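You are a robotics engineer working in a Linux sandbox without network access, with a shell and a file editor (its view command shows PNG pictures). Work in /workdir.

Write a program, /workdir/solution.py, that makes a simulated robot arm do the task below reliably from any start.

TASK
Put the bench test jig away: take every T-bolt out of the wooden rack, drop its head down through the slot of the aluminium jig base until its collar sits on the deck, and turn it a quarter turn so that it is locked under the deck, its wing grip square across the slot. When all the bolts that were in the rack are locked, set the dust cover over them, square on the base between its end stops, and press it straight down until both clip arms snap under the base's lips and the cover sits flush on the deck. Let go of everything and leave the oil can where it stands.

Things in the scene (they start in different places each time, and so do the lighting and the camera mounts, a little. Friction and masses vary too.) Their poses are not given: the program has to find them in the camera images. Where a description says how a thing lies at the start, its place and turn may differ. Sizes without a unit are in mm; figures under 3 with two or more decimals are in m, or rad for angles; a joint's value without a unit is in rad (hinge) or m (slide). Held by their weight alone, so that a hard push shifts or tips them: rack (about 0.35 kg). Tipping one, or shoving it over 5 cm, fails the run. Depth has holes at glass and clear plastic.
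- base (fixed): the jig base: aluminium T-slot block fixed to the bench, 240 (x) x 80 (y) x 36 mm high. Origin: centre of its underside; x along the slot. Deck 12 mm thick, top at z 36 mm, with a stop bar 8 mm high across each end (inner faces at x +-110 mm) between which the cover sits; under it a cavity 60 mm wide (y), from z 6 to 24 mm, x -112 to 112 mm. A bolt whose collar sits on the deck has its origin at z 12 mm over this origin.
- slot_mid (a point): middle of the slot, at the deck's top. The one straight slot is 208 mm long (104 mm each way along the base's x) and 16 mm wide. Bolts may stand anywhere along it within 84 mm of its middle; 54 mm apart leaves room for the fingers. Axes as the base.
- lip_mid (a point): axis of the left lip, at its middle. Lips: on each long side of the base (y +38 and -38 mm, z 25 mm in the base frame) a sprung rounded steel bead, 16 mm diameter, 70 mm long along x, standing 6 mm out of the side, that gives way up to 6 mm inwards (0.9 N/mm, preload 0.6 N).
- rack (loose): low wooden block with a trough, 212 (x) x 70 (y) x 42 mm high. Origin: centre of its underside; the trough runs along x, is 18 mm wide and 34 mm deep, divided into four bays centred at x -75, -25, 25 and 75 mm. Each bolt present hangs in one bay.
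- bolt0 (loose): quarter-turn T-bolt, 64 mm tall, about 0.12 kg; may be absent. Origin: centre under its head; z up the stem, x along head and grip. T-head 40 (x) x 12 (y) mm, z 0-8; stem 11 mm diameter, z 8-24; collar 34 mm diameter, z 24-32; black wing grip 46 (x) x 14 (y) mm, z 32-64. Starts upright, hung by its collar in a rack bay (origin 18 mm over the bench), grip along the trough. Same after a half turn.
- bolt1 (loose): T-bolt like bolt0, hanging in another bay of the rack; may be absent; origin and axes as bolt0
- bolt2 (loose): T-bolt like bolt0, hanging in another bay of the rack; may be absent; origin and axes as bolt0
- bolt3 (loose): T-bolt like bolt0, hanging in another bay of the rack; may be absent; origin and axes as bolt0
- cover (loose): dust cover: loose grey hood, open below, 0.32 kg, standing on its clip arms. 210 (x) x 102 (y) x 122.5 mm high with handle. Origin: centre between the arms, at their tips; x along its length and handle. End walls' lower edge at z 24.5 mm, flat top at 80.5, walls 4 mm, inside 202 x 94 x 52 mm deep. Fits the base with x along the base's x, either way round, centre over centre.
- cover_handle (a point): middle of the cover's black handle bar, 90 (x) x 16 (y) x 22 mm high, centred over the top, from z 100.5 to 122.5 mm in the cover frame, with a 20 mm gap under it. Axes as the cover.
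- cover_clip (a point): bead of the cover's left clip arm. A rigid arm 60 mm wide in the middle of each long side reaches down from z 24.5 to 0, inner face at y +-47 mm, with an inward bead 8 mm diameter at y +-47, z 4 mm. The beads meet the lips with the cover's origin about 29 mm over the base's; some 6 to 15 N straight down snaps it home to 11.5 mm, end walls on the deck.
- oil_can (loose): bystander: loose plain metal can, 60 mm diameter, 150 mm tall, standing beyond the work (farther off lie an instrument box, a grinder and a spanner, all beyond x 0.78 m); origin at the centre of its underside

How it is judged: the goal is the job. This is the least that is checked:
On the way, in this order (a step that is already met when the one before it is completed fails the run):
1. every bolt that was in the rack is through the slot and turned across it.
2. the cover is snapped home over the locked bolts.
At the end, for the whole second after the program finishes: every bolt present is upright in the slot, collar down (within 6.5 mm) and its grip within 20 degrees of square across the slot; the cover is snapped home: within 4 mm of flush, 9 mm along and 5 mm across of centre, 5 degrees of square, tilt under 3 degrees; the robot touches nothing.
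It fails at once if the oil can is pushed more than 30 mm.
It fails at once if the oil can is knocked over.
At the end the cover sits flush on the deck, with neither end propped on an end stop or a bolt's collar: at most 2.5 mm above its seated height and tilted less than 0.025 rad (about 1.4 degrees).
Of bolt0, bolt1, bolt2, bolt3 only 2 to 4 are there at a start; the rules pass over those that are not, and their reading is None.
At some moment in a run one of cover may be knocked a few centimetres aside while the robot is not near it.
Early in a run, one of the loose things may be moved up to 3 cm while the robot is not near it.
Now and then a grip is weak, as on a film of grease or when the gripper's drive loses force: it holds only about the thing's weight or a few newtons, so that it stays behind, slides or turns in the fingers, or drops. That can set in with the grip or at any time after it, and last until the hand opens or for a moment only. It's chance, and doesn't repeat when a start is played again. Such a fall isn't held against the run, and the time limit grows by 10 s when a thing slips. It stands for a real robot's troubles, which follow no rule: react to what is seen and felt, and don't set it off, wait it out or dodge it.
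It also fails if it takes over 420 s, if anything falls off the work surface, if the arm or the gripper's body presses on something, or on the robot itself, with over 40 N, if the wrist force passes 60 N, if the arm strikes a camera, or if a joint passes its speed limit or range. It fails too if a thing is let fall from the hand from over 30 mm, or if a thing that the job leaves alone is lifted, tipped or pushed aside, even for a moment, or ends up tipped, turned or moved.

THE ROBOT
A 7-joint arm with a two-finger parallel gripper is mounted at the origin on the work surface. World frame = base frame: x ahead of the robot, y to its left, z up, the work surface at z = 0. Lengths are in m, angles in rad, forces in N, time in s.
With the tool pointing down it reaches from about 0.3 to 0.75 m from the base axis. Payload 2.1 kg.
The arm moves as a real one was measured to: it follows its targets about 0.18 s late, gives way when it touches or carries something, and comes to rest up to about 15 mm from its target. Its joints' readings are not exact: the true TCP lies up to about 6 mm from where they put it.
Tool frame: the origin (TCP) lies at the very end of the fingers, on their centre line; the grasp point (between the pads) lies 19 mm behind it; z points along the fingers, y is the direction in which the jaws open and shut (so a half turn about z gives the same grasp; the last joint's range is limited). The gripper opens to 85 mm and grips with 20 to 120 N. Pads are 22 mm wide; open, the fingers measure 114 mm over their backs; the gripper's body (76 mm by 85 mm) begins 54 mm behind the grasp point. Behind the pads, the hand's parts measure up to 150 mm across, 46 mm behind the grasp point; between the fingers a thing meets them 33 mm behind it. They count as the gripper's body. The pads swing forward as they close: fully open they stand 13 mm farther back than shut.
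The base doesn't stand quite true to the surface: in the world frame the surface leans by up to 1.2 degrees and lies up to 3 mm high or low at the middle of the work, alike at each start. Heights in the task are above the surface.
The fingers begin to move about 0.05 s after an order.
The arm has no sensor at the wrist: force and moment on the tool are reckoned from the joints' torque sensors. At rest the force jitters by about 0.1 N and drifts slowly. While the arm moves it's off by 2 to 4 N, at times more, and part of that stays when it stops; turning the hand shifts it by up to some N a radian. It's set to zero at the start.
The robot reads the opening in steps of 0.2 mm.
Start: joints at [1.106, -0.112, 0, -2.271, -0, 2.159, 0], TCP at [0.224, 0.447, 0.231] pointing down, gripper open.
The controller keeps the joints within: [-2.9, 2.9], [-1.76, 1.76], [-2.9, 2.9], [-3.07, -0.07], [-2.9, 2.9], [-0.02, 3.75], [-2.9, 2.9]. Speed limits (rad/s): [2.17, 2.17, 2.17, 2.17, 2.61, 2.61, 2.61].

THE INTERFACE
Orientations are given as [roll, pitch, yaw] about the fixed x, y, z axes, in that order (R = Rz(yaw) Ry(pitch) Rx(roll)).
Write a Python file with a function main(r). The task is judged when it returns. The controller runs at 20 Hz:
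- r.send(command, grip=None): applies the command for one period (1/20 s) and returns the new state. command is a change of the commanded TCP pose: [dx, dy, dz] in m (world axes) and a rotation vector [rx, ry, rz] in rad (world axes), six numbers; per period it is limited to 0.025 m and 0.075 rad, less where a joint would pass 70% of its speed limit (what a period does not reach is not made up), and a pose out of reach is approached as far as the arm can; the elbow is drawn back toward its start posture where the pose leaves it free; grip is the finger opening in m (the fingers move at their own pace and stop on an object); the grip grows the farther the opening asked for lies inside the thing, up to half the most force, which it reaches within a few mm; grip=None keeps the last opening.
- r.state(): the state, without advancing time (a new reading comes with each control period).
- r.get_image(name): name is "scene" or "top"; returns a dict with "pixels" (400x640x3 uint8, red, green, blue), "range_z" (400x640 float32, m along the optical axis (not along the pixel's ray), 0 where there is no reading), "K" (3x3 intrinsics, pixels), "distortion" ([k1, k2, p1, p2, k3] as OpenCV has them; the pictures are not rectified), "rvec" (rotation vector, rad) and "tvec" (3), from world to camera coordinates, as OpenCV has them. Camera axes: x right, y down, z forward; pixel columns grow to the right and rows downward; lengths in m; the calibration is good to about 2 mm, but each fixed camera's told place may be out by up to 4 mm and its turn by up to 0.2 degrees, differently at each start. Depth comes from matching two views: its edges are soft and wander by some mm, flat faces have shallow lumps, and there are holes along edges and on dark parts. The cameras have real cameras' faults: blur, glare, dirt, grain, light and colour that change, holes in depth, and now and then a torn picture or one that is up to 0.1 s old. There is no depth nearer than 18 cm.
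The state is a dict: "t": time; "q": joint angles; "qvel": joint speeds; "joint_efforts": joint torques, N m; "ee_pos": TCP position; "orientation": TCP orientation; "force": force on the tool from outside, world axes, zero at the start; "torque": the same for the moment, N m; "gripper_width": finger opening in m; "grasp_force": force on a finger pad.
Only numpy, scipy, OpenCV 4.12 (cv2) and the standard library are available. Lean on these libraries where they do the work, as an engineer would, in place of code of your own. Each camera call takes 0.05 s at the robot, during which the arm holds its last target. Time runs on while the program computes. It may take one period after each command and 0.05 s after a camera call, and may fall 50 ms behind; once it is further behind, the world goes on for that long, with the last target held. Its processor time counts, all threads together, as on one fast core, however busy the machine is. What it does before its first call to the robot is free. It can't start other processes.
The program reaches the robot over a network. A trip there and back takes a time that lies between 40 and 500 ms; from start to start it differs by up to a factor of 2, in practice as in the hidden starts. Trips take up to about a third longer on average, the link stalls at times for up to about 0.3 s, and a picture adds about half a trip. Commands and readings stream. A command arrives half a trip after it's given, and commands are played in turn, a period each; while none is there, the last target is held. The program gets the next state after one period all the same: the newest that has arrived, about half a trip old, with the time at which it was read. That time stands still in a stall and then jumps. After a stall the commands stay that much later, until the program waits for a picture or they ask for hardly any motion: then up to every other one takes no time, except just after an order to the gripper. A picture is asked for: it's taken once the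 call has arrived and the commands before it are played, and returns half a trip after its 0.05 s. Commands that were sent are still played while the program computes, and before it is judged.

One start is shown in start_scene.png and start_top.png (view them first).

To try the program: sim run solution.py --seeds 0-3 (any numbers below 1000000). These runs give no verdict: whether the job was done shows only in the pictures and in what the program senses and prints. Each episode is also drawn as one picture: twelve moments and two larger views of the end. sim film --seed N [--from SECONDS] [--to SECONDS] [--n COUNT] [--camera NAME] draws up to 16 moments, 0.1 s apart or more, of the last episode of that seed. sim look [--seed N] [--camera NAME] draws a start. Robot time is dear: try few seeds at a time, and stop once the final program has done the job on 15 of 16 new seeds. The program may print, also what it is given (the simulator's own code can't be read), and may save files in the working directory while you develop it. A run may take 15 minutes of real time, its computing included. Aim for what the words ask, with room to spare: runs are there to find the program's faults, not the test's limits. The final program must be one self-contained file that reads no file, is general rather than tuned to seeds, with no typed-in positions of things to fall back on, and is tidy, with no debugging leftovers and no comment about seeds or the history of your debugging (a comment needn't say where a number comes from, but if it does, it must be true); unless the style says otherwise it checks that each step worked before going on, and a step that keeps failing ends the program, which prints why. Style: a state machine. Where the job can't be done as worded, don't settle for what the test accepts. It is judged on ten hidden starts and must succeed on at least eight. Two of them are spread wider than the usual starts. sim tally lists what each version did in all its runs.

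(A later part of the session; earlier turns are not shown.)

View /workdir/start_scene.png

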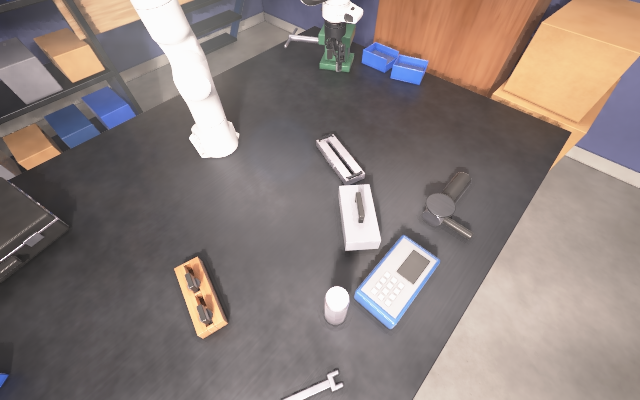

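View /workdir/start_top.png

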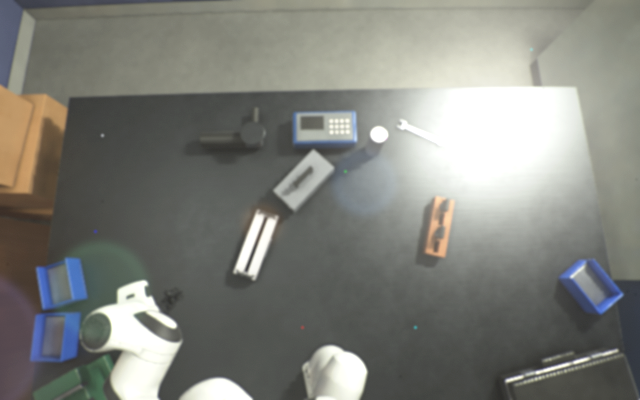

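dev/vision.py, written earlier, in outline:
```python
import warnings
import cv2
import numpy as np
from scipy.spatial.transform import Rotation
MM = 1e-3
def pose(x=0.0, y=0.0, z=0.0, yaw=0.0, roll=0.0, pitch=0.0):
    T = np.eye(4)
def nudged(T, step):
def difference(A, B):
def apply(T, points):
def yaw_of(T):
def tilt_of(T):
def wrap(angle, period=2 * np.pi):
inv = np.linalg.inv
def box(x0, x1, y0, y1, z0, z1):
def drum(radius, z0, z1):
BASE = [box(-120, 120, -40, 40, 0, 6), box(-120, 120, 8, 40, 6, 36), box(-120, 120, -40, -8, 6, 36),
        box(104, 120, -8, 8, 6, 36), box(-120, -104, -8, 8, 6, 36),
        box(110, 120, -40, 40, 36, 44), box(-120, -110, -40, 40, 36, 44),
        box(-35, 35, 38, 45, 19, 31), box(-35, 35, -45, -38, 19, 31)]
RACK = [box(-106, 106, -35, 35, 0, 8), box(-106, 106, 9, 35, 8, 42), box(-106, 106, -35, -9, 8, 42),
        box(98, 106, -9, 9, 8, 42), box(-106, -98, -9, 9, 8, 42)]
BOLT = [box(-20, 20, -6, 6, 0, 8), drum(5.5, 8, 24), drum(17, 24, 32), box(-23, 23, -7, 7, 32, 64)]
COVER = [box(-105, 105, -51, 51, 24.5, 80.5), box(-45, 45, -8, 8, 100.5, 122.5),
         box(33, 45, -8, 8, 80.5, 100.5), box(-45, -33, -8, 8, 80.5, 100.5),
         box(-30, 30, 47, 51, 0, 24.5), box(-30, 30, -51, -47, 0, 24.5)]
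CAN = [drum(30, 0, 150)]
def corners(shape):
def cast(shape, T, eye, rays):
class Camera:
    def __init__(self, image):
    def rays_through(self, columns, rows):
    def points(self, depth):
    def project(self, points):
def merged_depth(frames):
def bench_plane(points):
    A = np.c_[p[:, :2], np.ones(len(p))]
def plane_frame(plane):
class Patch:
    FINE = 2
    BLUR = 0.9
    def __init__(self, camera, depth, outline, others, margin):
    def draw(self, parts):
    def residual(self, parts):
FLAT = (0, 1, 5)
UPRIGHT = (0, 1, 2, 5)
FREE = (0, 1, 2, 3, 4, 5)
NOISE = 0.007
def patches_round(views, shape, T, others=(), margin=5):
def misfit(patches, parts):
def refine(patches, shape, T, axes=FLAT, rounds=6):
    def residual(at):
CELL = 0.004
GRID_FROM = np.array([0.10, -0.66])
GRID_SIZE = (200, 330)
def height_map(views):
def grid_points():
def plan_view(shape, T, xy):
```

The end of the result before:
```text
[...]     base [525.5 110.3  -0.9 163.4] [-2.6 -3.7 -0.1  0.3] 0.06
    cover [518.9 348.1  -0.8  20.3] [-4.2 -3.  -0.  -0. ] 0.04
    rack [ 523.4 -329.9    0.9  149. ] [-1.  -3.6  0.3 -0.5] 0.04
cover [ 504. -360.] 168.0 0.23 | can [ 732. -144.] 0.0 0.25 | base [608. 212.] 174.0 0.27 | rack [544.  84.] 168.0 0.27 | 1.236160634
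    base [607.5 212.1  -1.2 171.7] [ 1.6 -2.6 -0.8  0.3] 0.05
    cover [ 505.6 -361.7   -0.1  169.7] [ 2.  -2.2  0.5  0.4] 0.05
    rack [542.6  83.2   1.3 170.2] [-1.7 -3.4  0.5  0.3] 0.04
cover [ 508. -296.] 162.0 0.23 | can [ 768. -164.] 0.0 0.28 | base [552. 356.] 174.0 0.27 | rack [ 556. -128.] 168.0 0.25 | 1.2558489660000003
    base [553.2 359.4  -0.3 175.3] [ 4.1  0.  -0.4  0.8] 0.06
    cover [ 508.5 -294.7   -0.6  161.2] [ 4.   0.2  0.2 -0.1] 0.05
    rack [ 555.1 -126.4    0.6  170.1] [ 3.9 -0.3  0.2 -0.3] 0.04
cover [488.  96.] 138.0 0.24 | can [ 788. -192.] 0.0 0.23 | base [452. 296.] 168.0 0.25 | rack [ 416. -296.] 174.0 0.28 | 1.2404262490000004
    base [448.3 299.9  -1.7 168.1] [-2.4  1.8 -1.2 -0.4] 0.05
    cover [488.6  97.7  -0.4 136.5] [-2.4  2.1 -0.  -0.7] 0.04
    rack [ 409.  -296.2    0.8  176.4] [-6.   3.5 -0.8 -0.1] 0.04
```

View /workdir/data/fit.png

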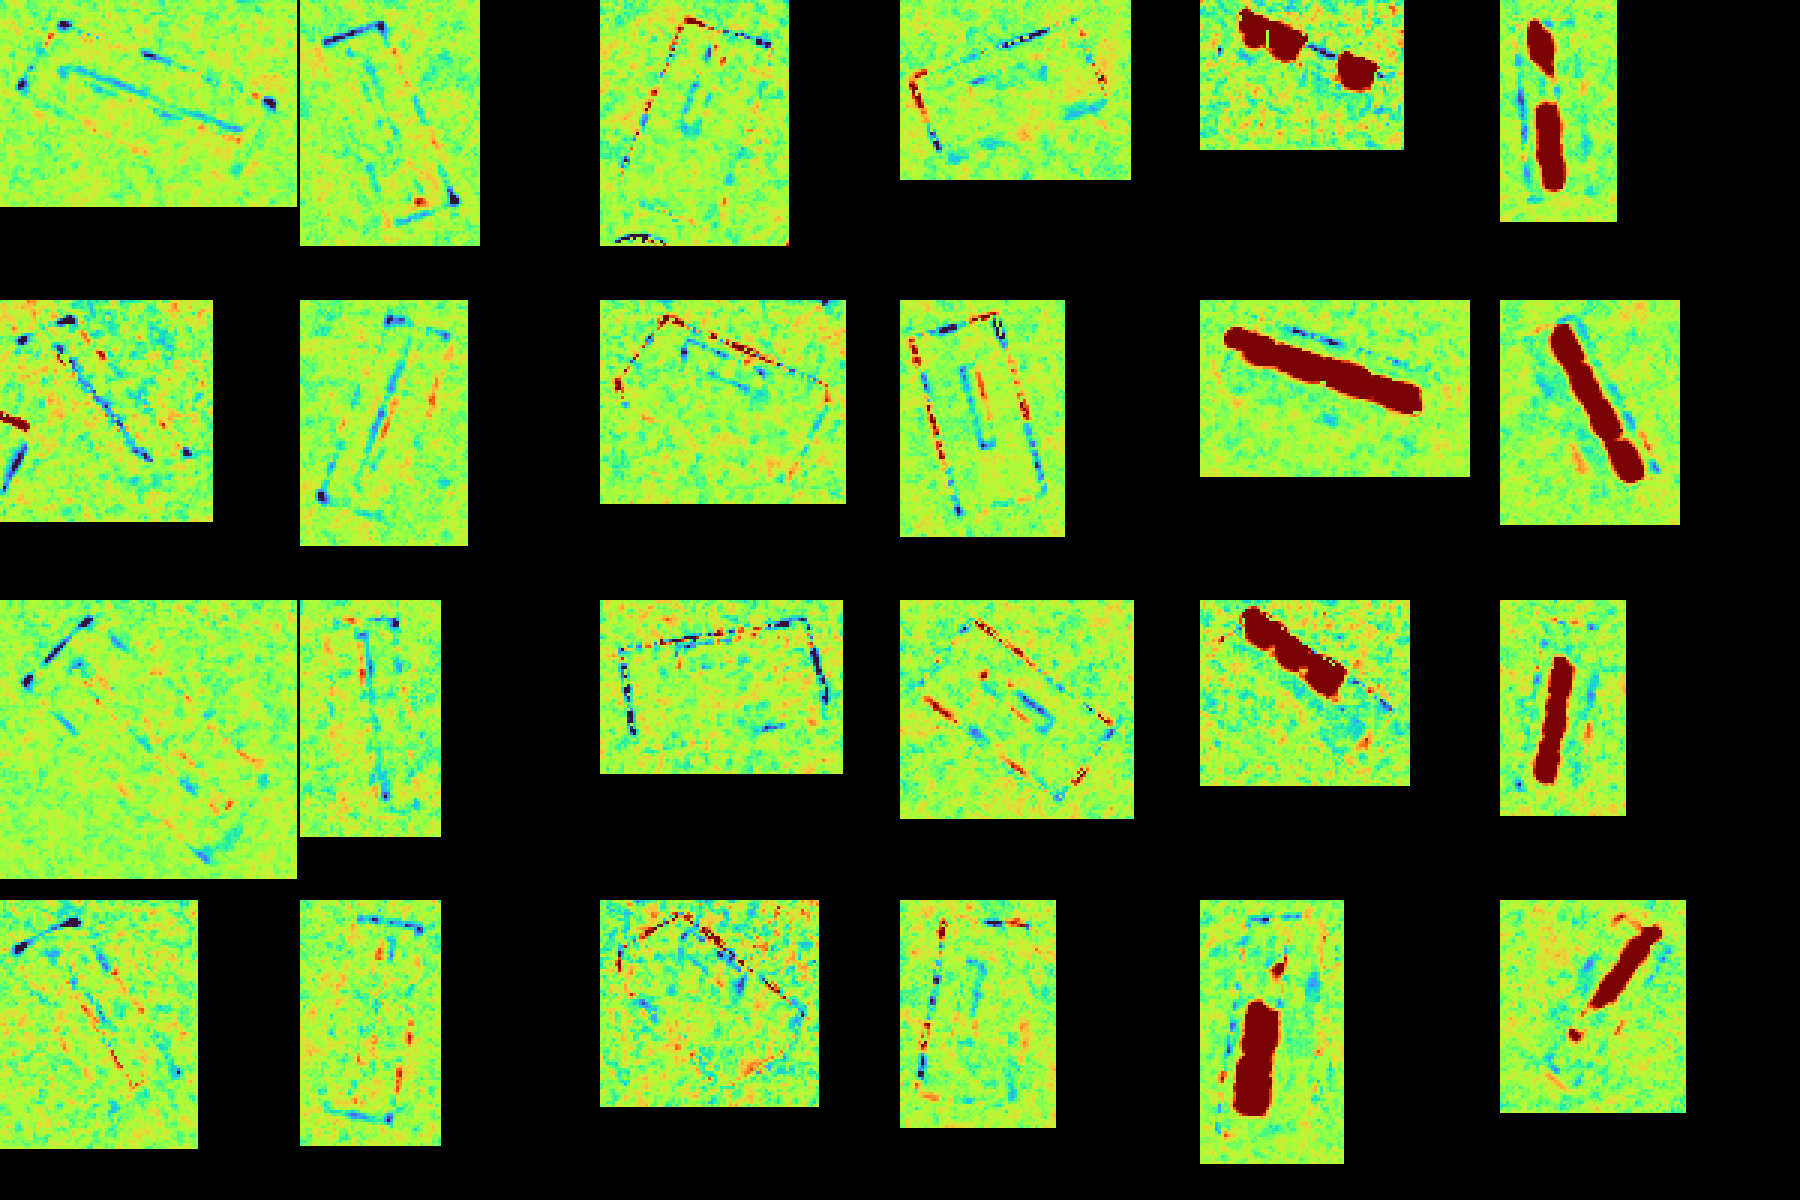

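```bash
cd /workdir; sed -i 's/BLUR = 0.9/BLUR = 0.75/' dev/vision.py; cat > dev/exp1_tail.py <<'E'

import pickle
def main(r):
    log=[]; pics=[]
    def grab(n=3):
        return {c:[r.get_image(c) for _ in range(n)] for c in ('scene','top')}
    ims=grab(); pics.append(('start',ims,r.state()))
    views=[(Camera(v[0]),merged_depth([i['range_z'] for i in v])) for v in ims.values()]
    pl=[bench_plane(c.points(D)) for c,D in views]
    for (c,D),p in zip(views,pl): c.place=inv(plane_frame(p))@c.place
    W=plane_frame(np.mean(pl,0))
    H=height_map(views); G=grid_points(); ok=(G[...,0]<0.8)&(G[...,0]>0.2)
    B,_=search(H,BASE,ok); B=refine(patches_round(views,BASE,B),BASE,B)
    if abs(yaw_of(B))>np.pi/2: B=B@pose(yaw=np.pi)
    B=W@B
    s=r.state(); cmd=pose(*s['ee_pos'],s['orientation'][2],s['orientation'][0],s['orientation'][1])
    tag=['']
    def send(step,g=None):
        nonlocal cmd
        s=r.send(step,g); cmd=nudged(cmd,step); log.append((tag[0],cmd.copy(),s)); return s
    def wait(t,g=None):
        for _ in range(int(t*20)): send(np.zeros(6),g)
    def go(T,t):
        d=difference(T,cmd); n=int(t*20); u=np.linspace(0,1,n+1); u=u*u*(3-2*u)
        for k in np.diff(u): send(d*k)
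    def lin(v,t):
        for _ in range(int(t*20)): s=send(np.r_[np.array(v)/20,0,0,0])
    def at(x,y,z,yaw=0): return B@pose(x,y,z,yaw,np.pi)
    tag[0]='go'; go(at(0,0.024,0.2),3.5); wait(1.5,0.0)
    go(at(0,0.024,0.09),1.5); wait(2)
    pics.append(('hover',grab(2),r.state()))
    tag[0]='ramp'
    for ax in np.eye(3):
        lin(ax*0.01,1.5); wait(0.6); lin(-ax*0.01,2.5); wait(0.6); lin(ax*0.01,1); wait(0.4)
    tag[0]='turn'; go(at(0,0.024,0.09,np.pi/2),1.5); wait(1.5); go(at(0,0.024,0.09),1.5); wait(1)
    tag[0]='touch'; f0=r.state()['force'][2]
    for _ in range(140):
        s=send(np.r_[0,0,-0.015/20,0,0,0])
        if s['force'][2]-f0>12: break
    wait(1); pics.append(('touch',grab(2),r.state()))
    tag[0]='slide'; lin(B[:3,0]*0.01,2); wait(0.5); lin(-B[:3,0]*0.01,3); wait(0.5)
    tag[0]='up'; lin([0,0,0.015],2); wait(0.5)
    pickle.dump((log,pics,B,W),open('data/exp1.pkl','wb'))
E
cat dev/vision.py dev/exp1_tail.py > dev/exp1.py; sim run dev/exp1.py --seeds 1
cat > dev/plot.py <<'E'
import numpy as np, cv2
def plot(t,panels,fn,marks=(),w=1800,h=190):
    out=[]
    cols=[(0,0,220),(0,150,0),(220,0,0),(0,0,0),(200,0,200),(0,160,200)]
    X=lambda x:(60+(np.asarray(x)-t[0])/(t[-1]-t[0])*(w-70))
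    for name,Y in panels:
        Y=np.asarray(Y,float).reshape(len(t),-1); im=np.full((h,w,3),255,np.uint8); lo,hi=Y.min(),Y.max()+1e-9
        y=lambda v:h-10-(v-lo)/(hi-lo)*(h-20)
        st=10**np.floor(np.log10((hi-lo)/2)); st*=2 if (hi-lo)/st>10 else 1
        for v in np.arange(np.ceil(lo/st)*st,hi,st):
            cv2.line(im,(60,int(y(v))),(w,int(y(v))),(220,)*3); cv2.putText(im,'%g'%round(v,4),(2,int(y(v))+4),0,0.4,(0,0,0))
        for v in np.arange(np.ceil(t[0]),t[-1],max(1,int((t[-1]-t[0])/40))):
            cv2.line(im,(int(X(v)),0),(int(X(v)),h),(230,)*3); cv2.putText(im,'%d'%v,(int(X(v)),h-1),0,0.35,(0,0,0))
        for k in range(Y.shape[1]): cv2.polylines(im,[np.c_[X(t),y(Y[:,k])].astype(np.int32)],False,cols[k%6],1,cv2.LINE_AA)
        cv2.putText(im,name,(70,14),0,0.5,(0,0,0)); out.append(im)
    cv2.imwrite(fn,np.vstack(out))
E
cat > dev/c.py <<'E'
import sys,pickle; sys.path.insert(0,'dev')
from vision import *; from plot import plot
log,pics,B,W=pickle.load(open('data/exp1.pkl','rb'))
t=np.array([s['t'] for _,_,s in log]); C=[c for _,c,_ in log]
M=[pose(*s['ee_pos'],s['orientation'][2],s['orientation'][0],s['orientation'][1]) for _,_,s in log]
E=np.array([difference(m,c) for m,c in zip(M,C)]); F=np.array([s['force'] for _,_,s in log]); Q=np.array([s['torque'] for _,_,s in log])
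ref=(B@pose(0,0.024,0.09))[:3,3]
P=np.array([np.r_[m[:3,3]-ref,c[:3,3]-ref] for m,c in zip(M,C)])*1000
k=t>7
plot(t[k],[('pos, cmd',np.clip(P[k],-80,30)),('err mm',np.clip(E[k,:3]*1000,-25,25)),('rot err deg',np.clip(np.degrees(E[k,3:]),-4,4)),('F',F[k]),('M',Q[k])],'data/p.png',h=260)
print(log[-1][2]['q'],log[-1][2]['gripper_width'])
E
python3 dev/c.py
```

View /workdir/data/p.png

```text
seed 1: ran (54.65 s, 0.63 s of it while the program computed)
  peaks (forces smoothed over 0.04 s; joint_speed as a share of its limit): {'wrist_N': 20.3, 'joint_speed': 0.55}
seed 1 drawn, picture: /workdir/pics/film_9_1.png
1 run
[-0.36779815  0.36021348 -0.02210076 -2.20554173 -0.00851393  2.57195268
 -0.68897934] -0.0
```

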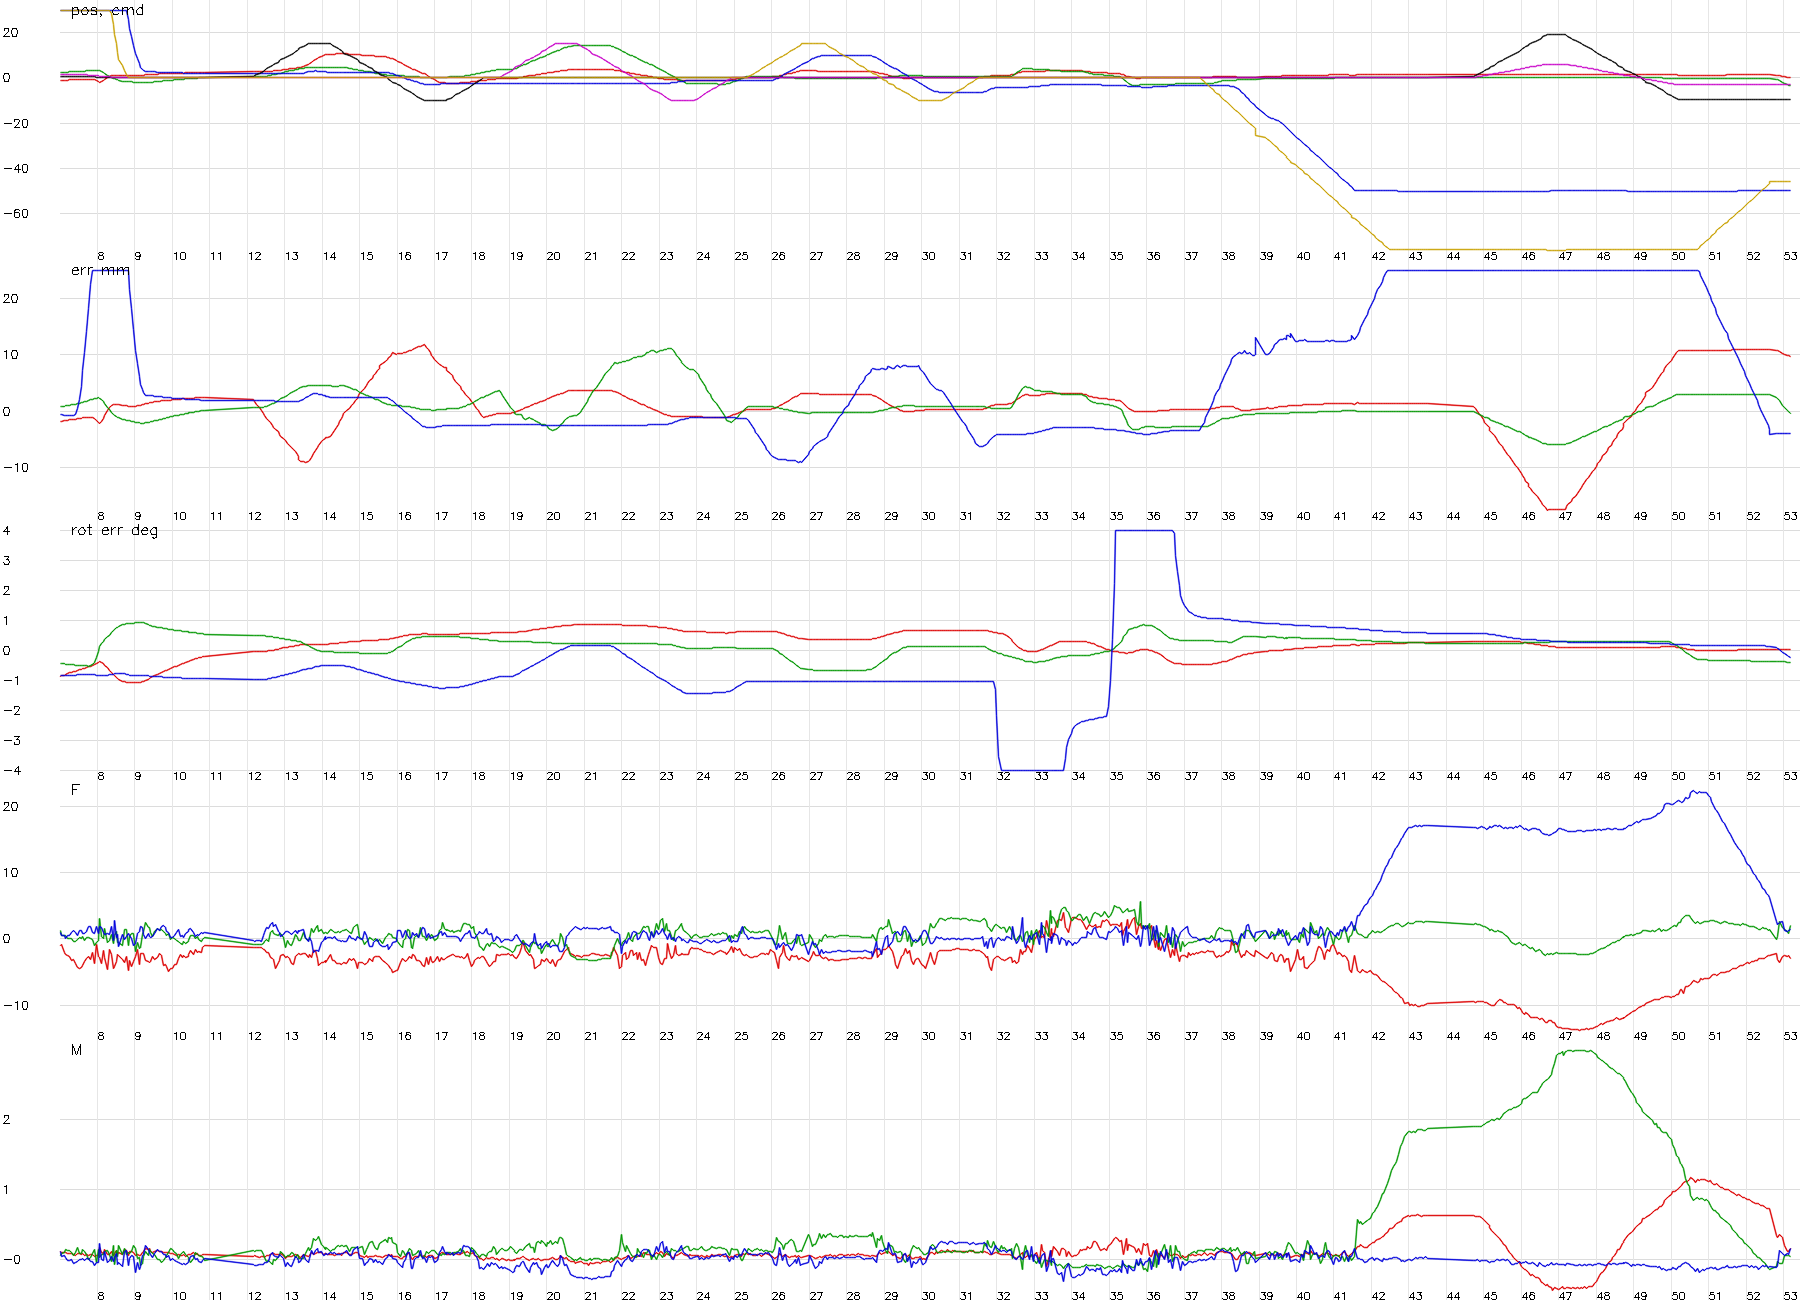

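```bash
cd /workdir; cat > dev/d.py <<'E'
import sys,pickle; sys.path.insert(0,'dev')
from vision import *
log,pics,B,W=pickle.load(open('data/exp1.pkl','rb'))
rows=[]
for name,ims,s in pics[:2]:
    M=pose(*s['ee_pos'],s['orientation'][2],s['orientation'][0],s['orientation'][1])
    row=[]; pan=[np.full((600,400,3),255,np.uint8) for _ in range(2)]
    for p in pan:
        for k in range(0,600,20): cv2.line(p,(0,k),(400,k),(225,)*3 if k%100 else (150,)*3); cv2.line(p,(k,0),(k,600),(225,)*3 if k%100 else (150,)*3)
    for (n,v),col in zip(ims.items(),((0,0,255),(255,0,0))):
        c=Camera(v[0]); D=merged_depth([i['range_z'] for i in v])
        u,w=c.project(apply(M,[[0,0,-0.1]]))[0].astype(int)
        im=cv2.copyMakeBorder(v[0]['pixels'][...,::-1],100,100,100,100,0)[w+25:w+175,u+40:u+160]
        row.append(cv2.resize(im,None,fx=4,fy=4,interpolation=cv2.INTER_CUBIC))
        P=apply(inv(M),c.points(D)).reshape(-1,3); P=P[(abs(P[:,0])<0.1)&(abs(P[:,1])<0.1)&(P[:,2]<0.02)&(P[:,2]>-0.27)]*2000
        for k in (0,1):
            for p in P: cv2.circle(pan[k],(int(200+p[k]),int(500+p[2])),1,col,-1)
    rows.append(np.hstack(row+pan))
cv2.imwrite('data/p.png',np.vstack(rows))
E
python3 dev/d.py
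```

View /workdir/data/p.png

View /workdir/pics/film_9_1.png

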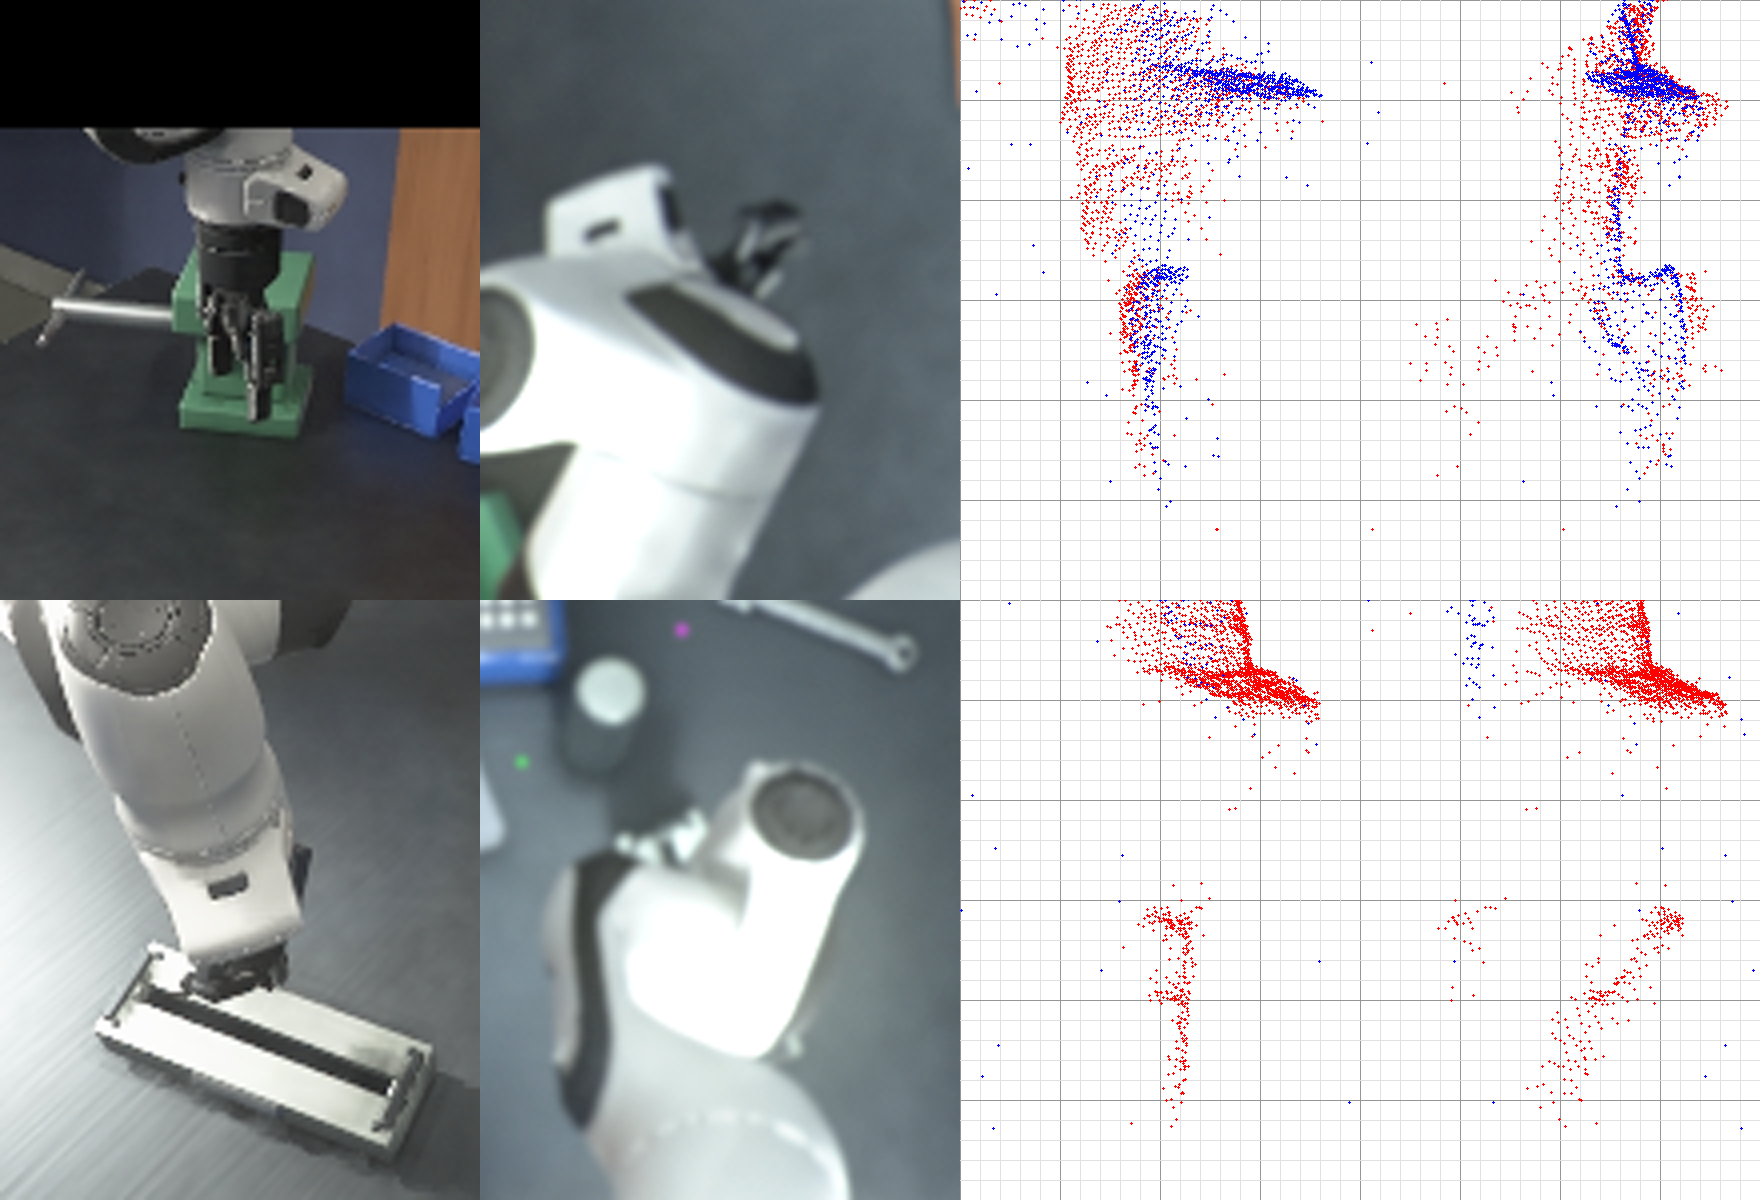

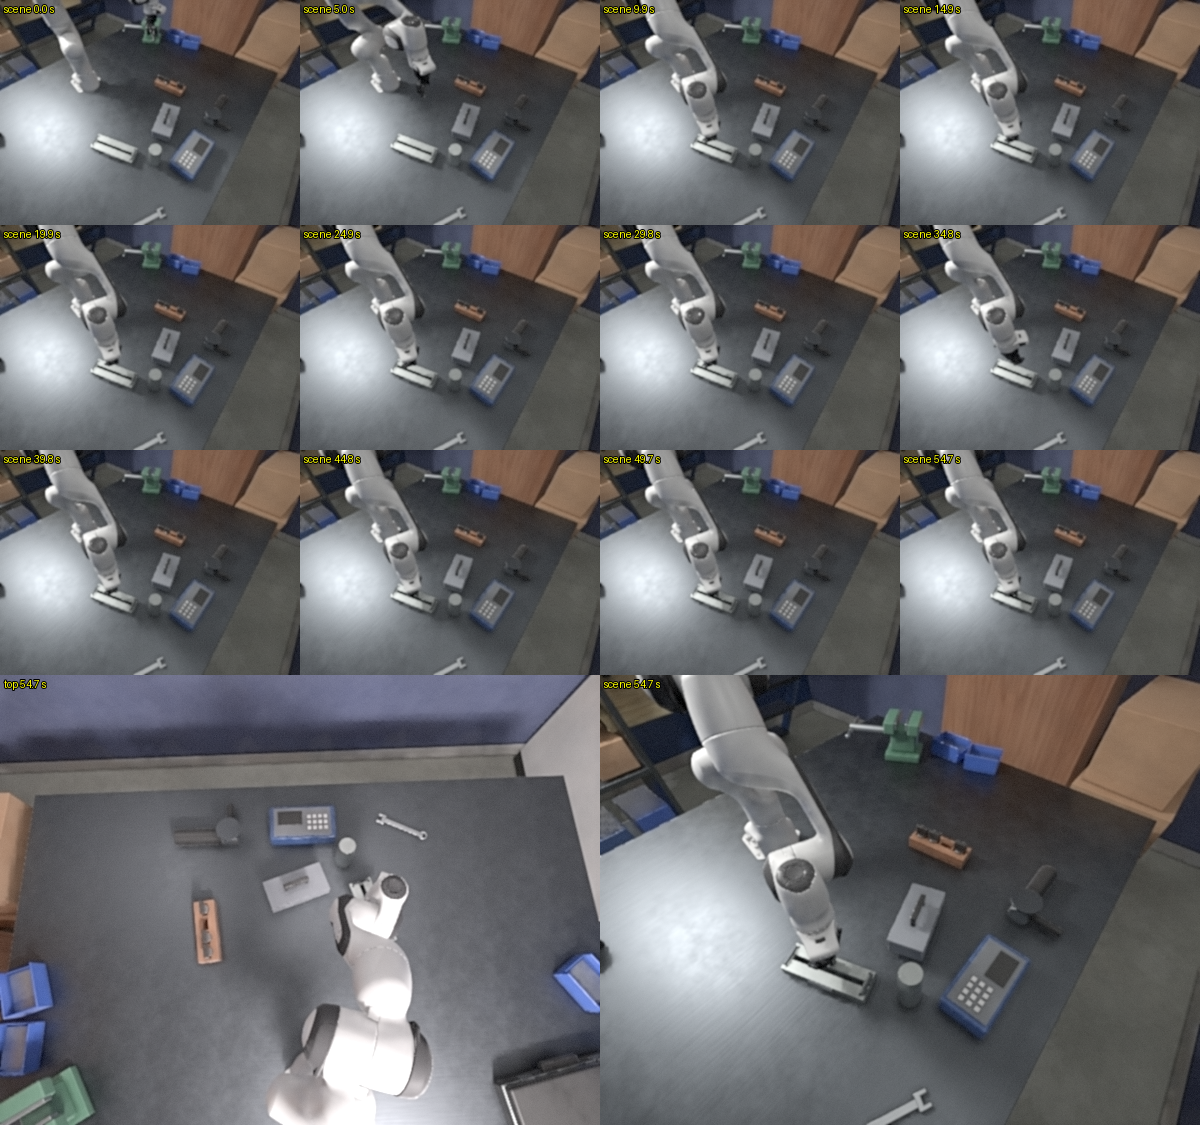

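```bash
cd /workdir; cat > dev/exp2_tail.py <<'E'

import pickle
def main(r):
    log=[]
    s=r.state(); cmd=pose(*s['ee_pos'],s['orientation'][2],s['orientation'][0],s['orientation'][1]); sent=cmd.copy()
    dith=[lambda k:np.zeros(6)]
    def send(step,g=None):
        nonlocal cmd,sent
        cmd=nudged(cmd,step); new=nudged(cmd,dith[0](len(log)))
        s=r.send(difference(new,sent),g); sent=new; log.append(('',cmd.copy(),s)); return s
    def wait(t,g=None):
        for _ in range(int(t*20)): send(np.zeros(6),g)
    def go(T,t):
        d=difference(T,cmd); n=int(t*20); u=np.linspace(0,1,n+1); u=u*u*(3-2*u)
        for k in np.diff(u): send(d*k)
    def lin(v,t):
        for _ in range(int(t*20)): s=send(np.r_[np.array(v)/20,0,0,0])
    go(pose(0.52,0.1,0.25,0,np.pi),3); wait(1)
    a=np.array([.004,0,.003,.015,0,.015]); b=np.array([0,.004,-.002,0,.015,0])
    for d in (lambda k:a*np.cos(k*np.pi/2)+b*np.sin(k*np.pi/2), lambda k:(-1)**k*np.array([.004,.004,.004,.012,.012,.012]), lambda k:0.6*(a*np.cos(k*np.pi/3)+b*np.sin(k*np.pi/3))):
        dith[0]=d; wait(1)
        for ax in np.eye(3):
            lin(ax*0.015,0.8); wait(1.2); lin(-ax*0.015,0.8); wait(1.2)
    pickle.dump(log,open('data/exp2.pkl','wb'))
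E
cat dev/vision.py dev/exp2_tail.py > dev/exp2.py; sim run dev/exp2.py --seeds 2
cat > dev/c.py <<'E'
import sys,pickle; sys.path.insert(0,'dev')
from vision import *; from plot import plot
log=pickle.load(open('data/exp2.pkl','rb'))
t=np.array([s['t'] for _,_,s in log]); C=[c for _,c,_ in log]
M=[pose(*s['ee_pos'],s['orientation'][2],s['orientation'][0],s['orientation'][1]) for _,_,s in log]
E=np.array([difference(m,c) for m,c in zip(M,C)]); F=np.array([s['force'] for _,_,s in log]); Q=np.array([s['torque'] for _,_,s in log])
ref=np.array([.52,.1,.25])
P=np.array([np.r_[m[:3,3]-ref,c[:3,3]-ref] for m,c in zip(M,C)])*1000
k=t>3.2
plot(t[k],[('pos, cmd',np.clip(P[k],-80,30)),('err mm',np.clip(E[k,:3]*1000,-25,25)),('rot err deg',np.clip(np.degrees(E[k,3:]),-4,4)),('F',F[k])],'data/p.png',h=300)
E
python3 dev/c.py
```

View /workdir/data/p.png

```text
seed 2: ran (44.62 s)
  peaks (forces smoothed over 0.04 s; joint_speed as a share of its limit): {'wrist_N': 1.01, 'joint_speed': 0.15}
seed 2 drawn, picture: /workdir/pics/film_10_2.png
1 run
```

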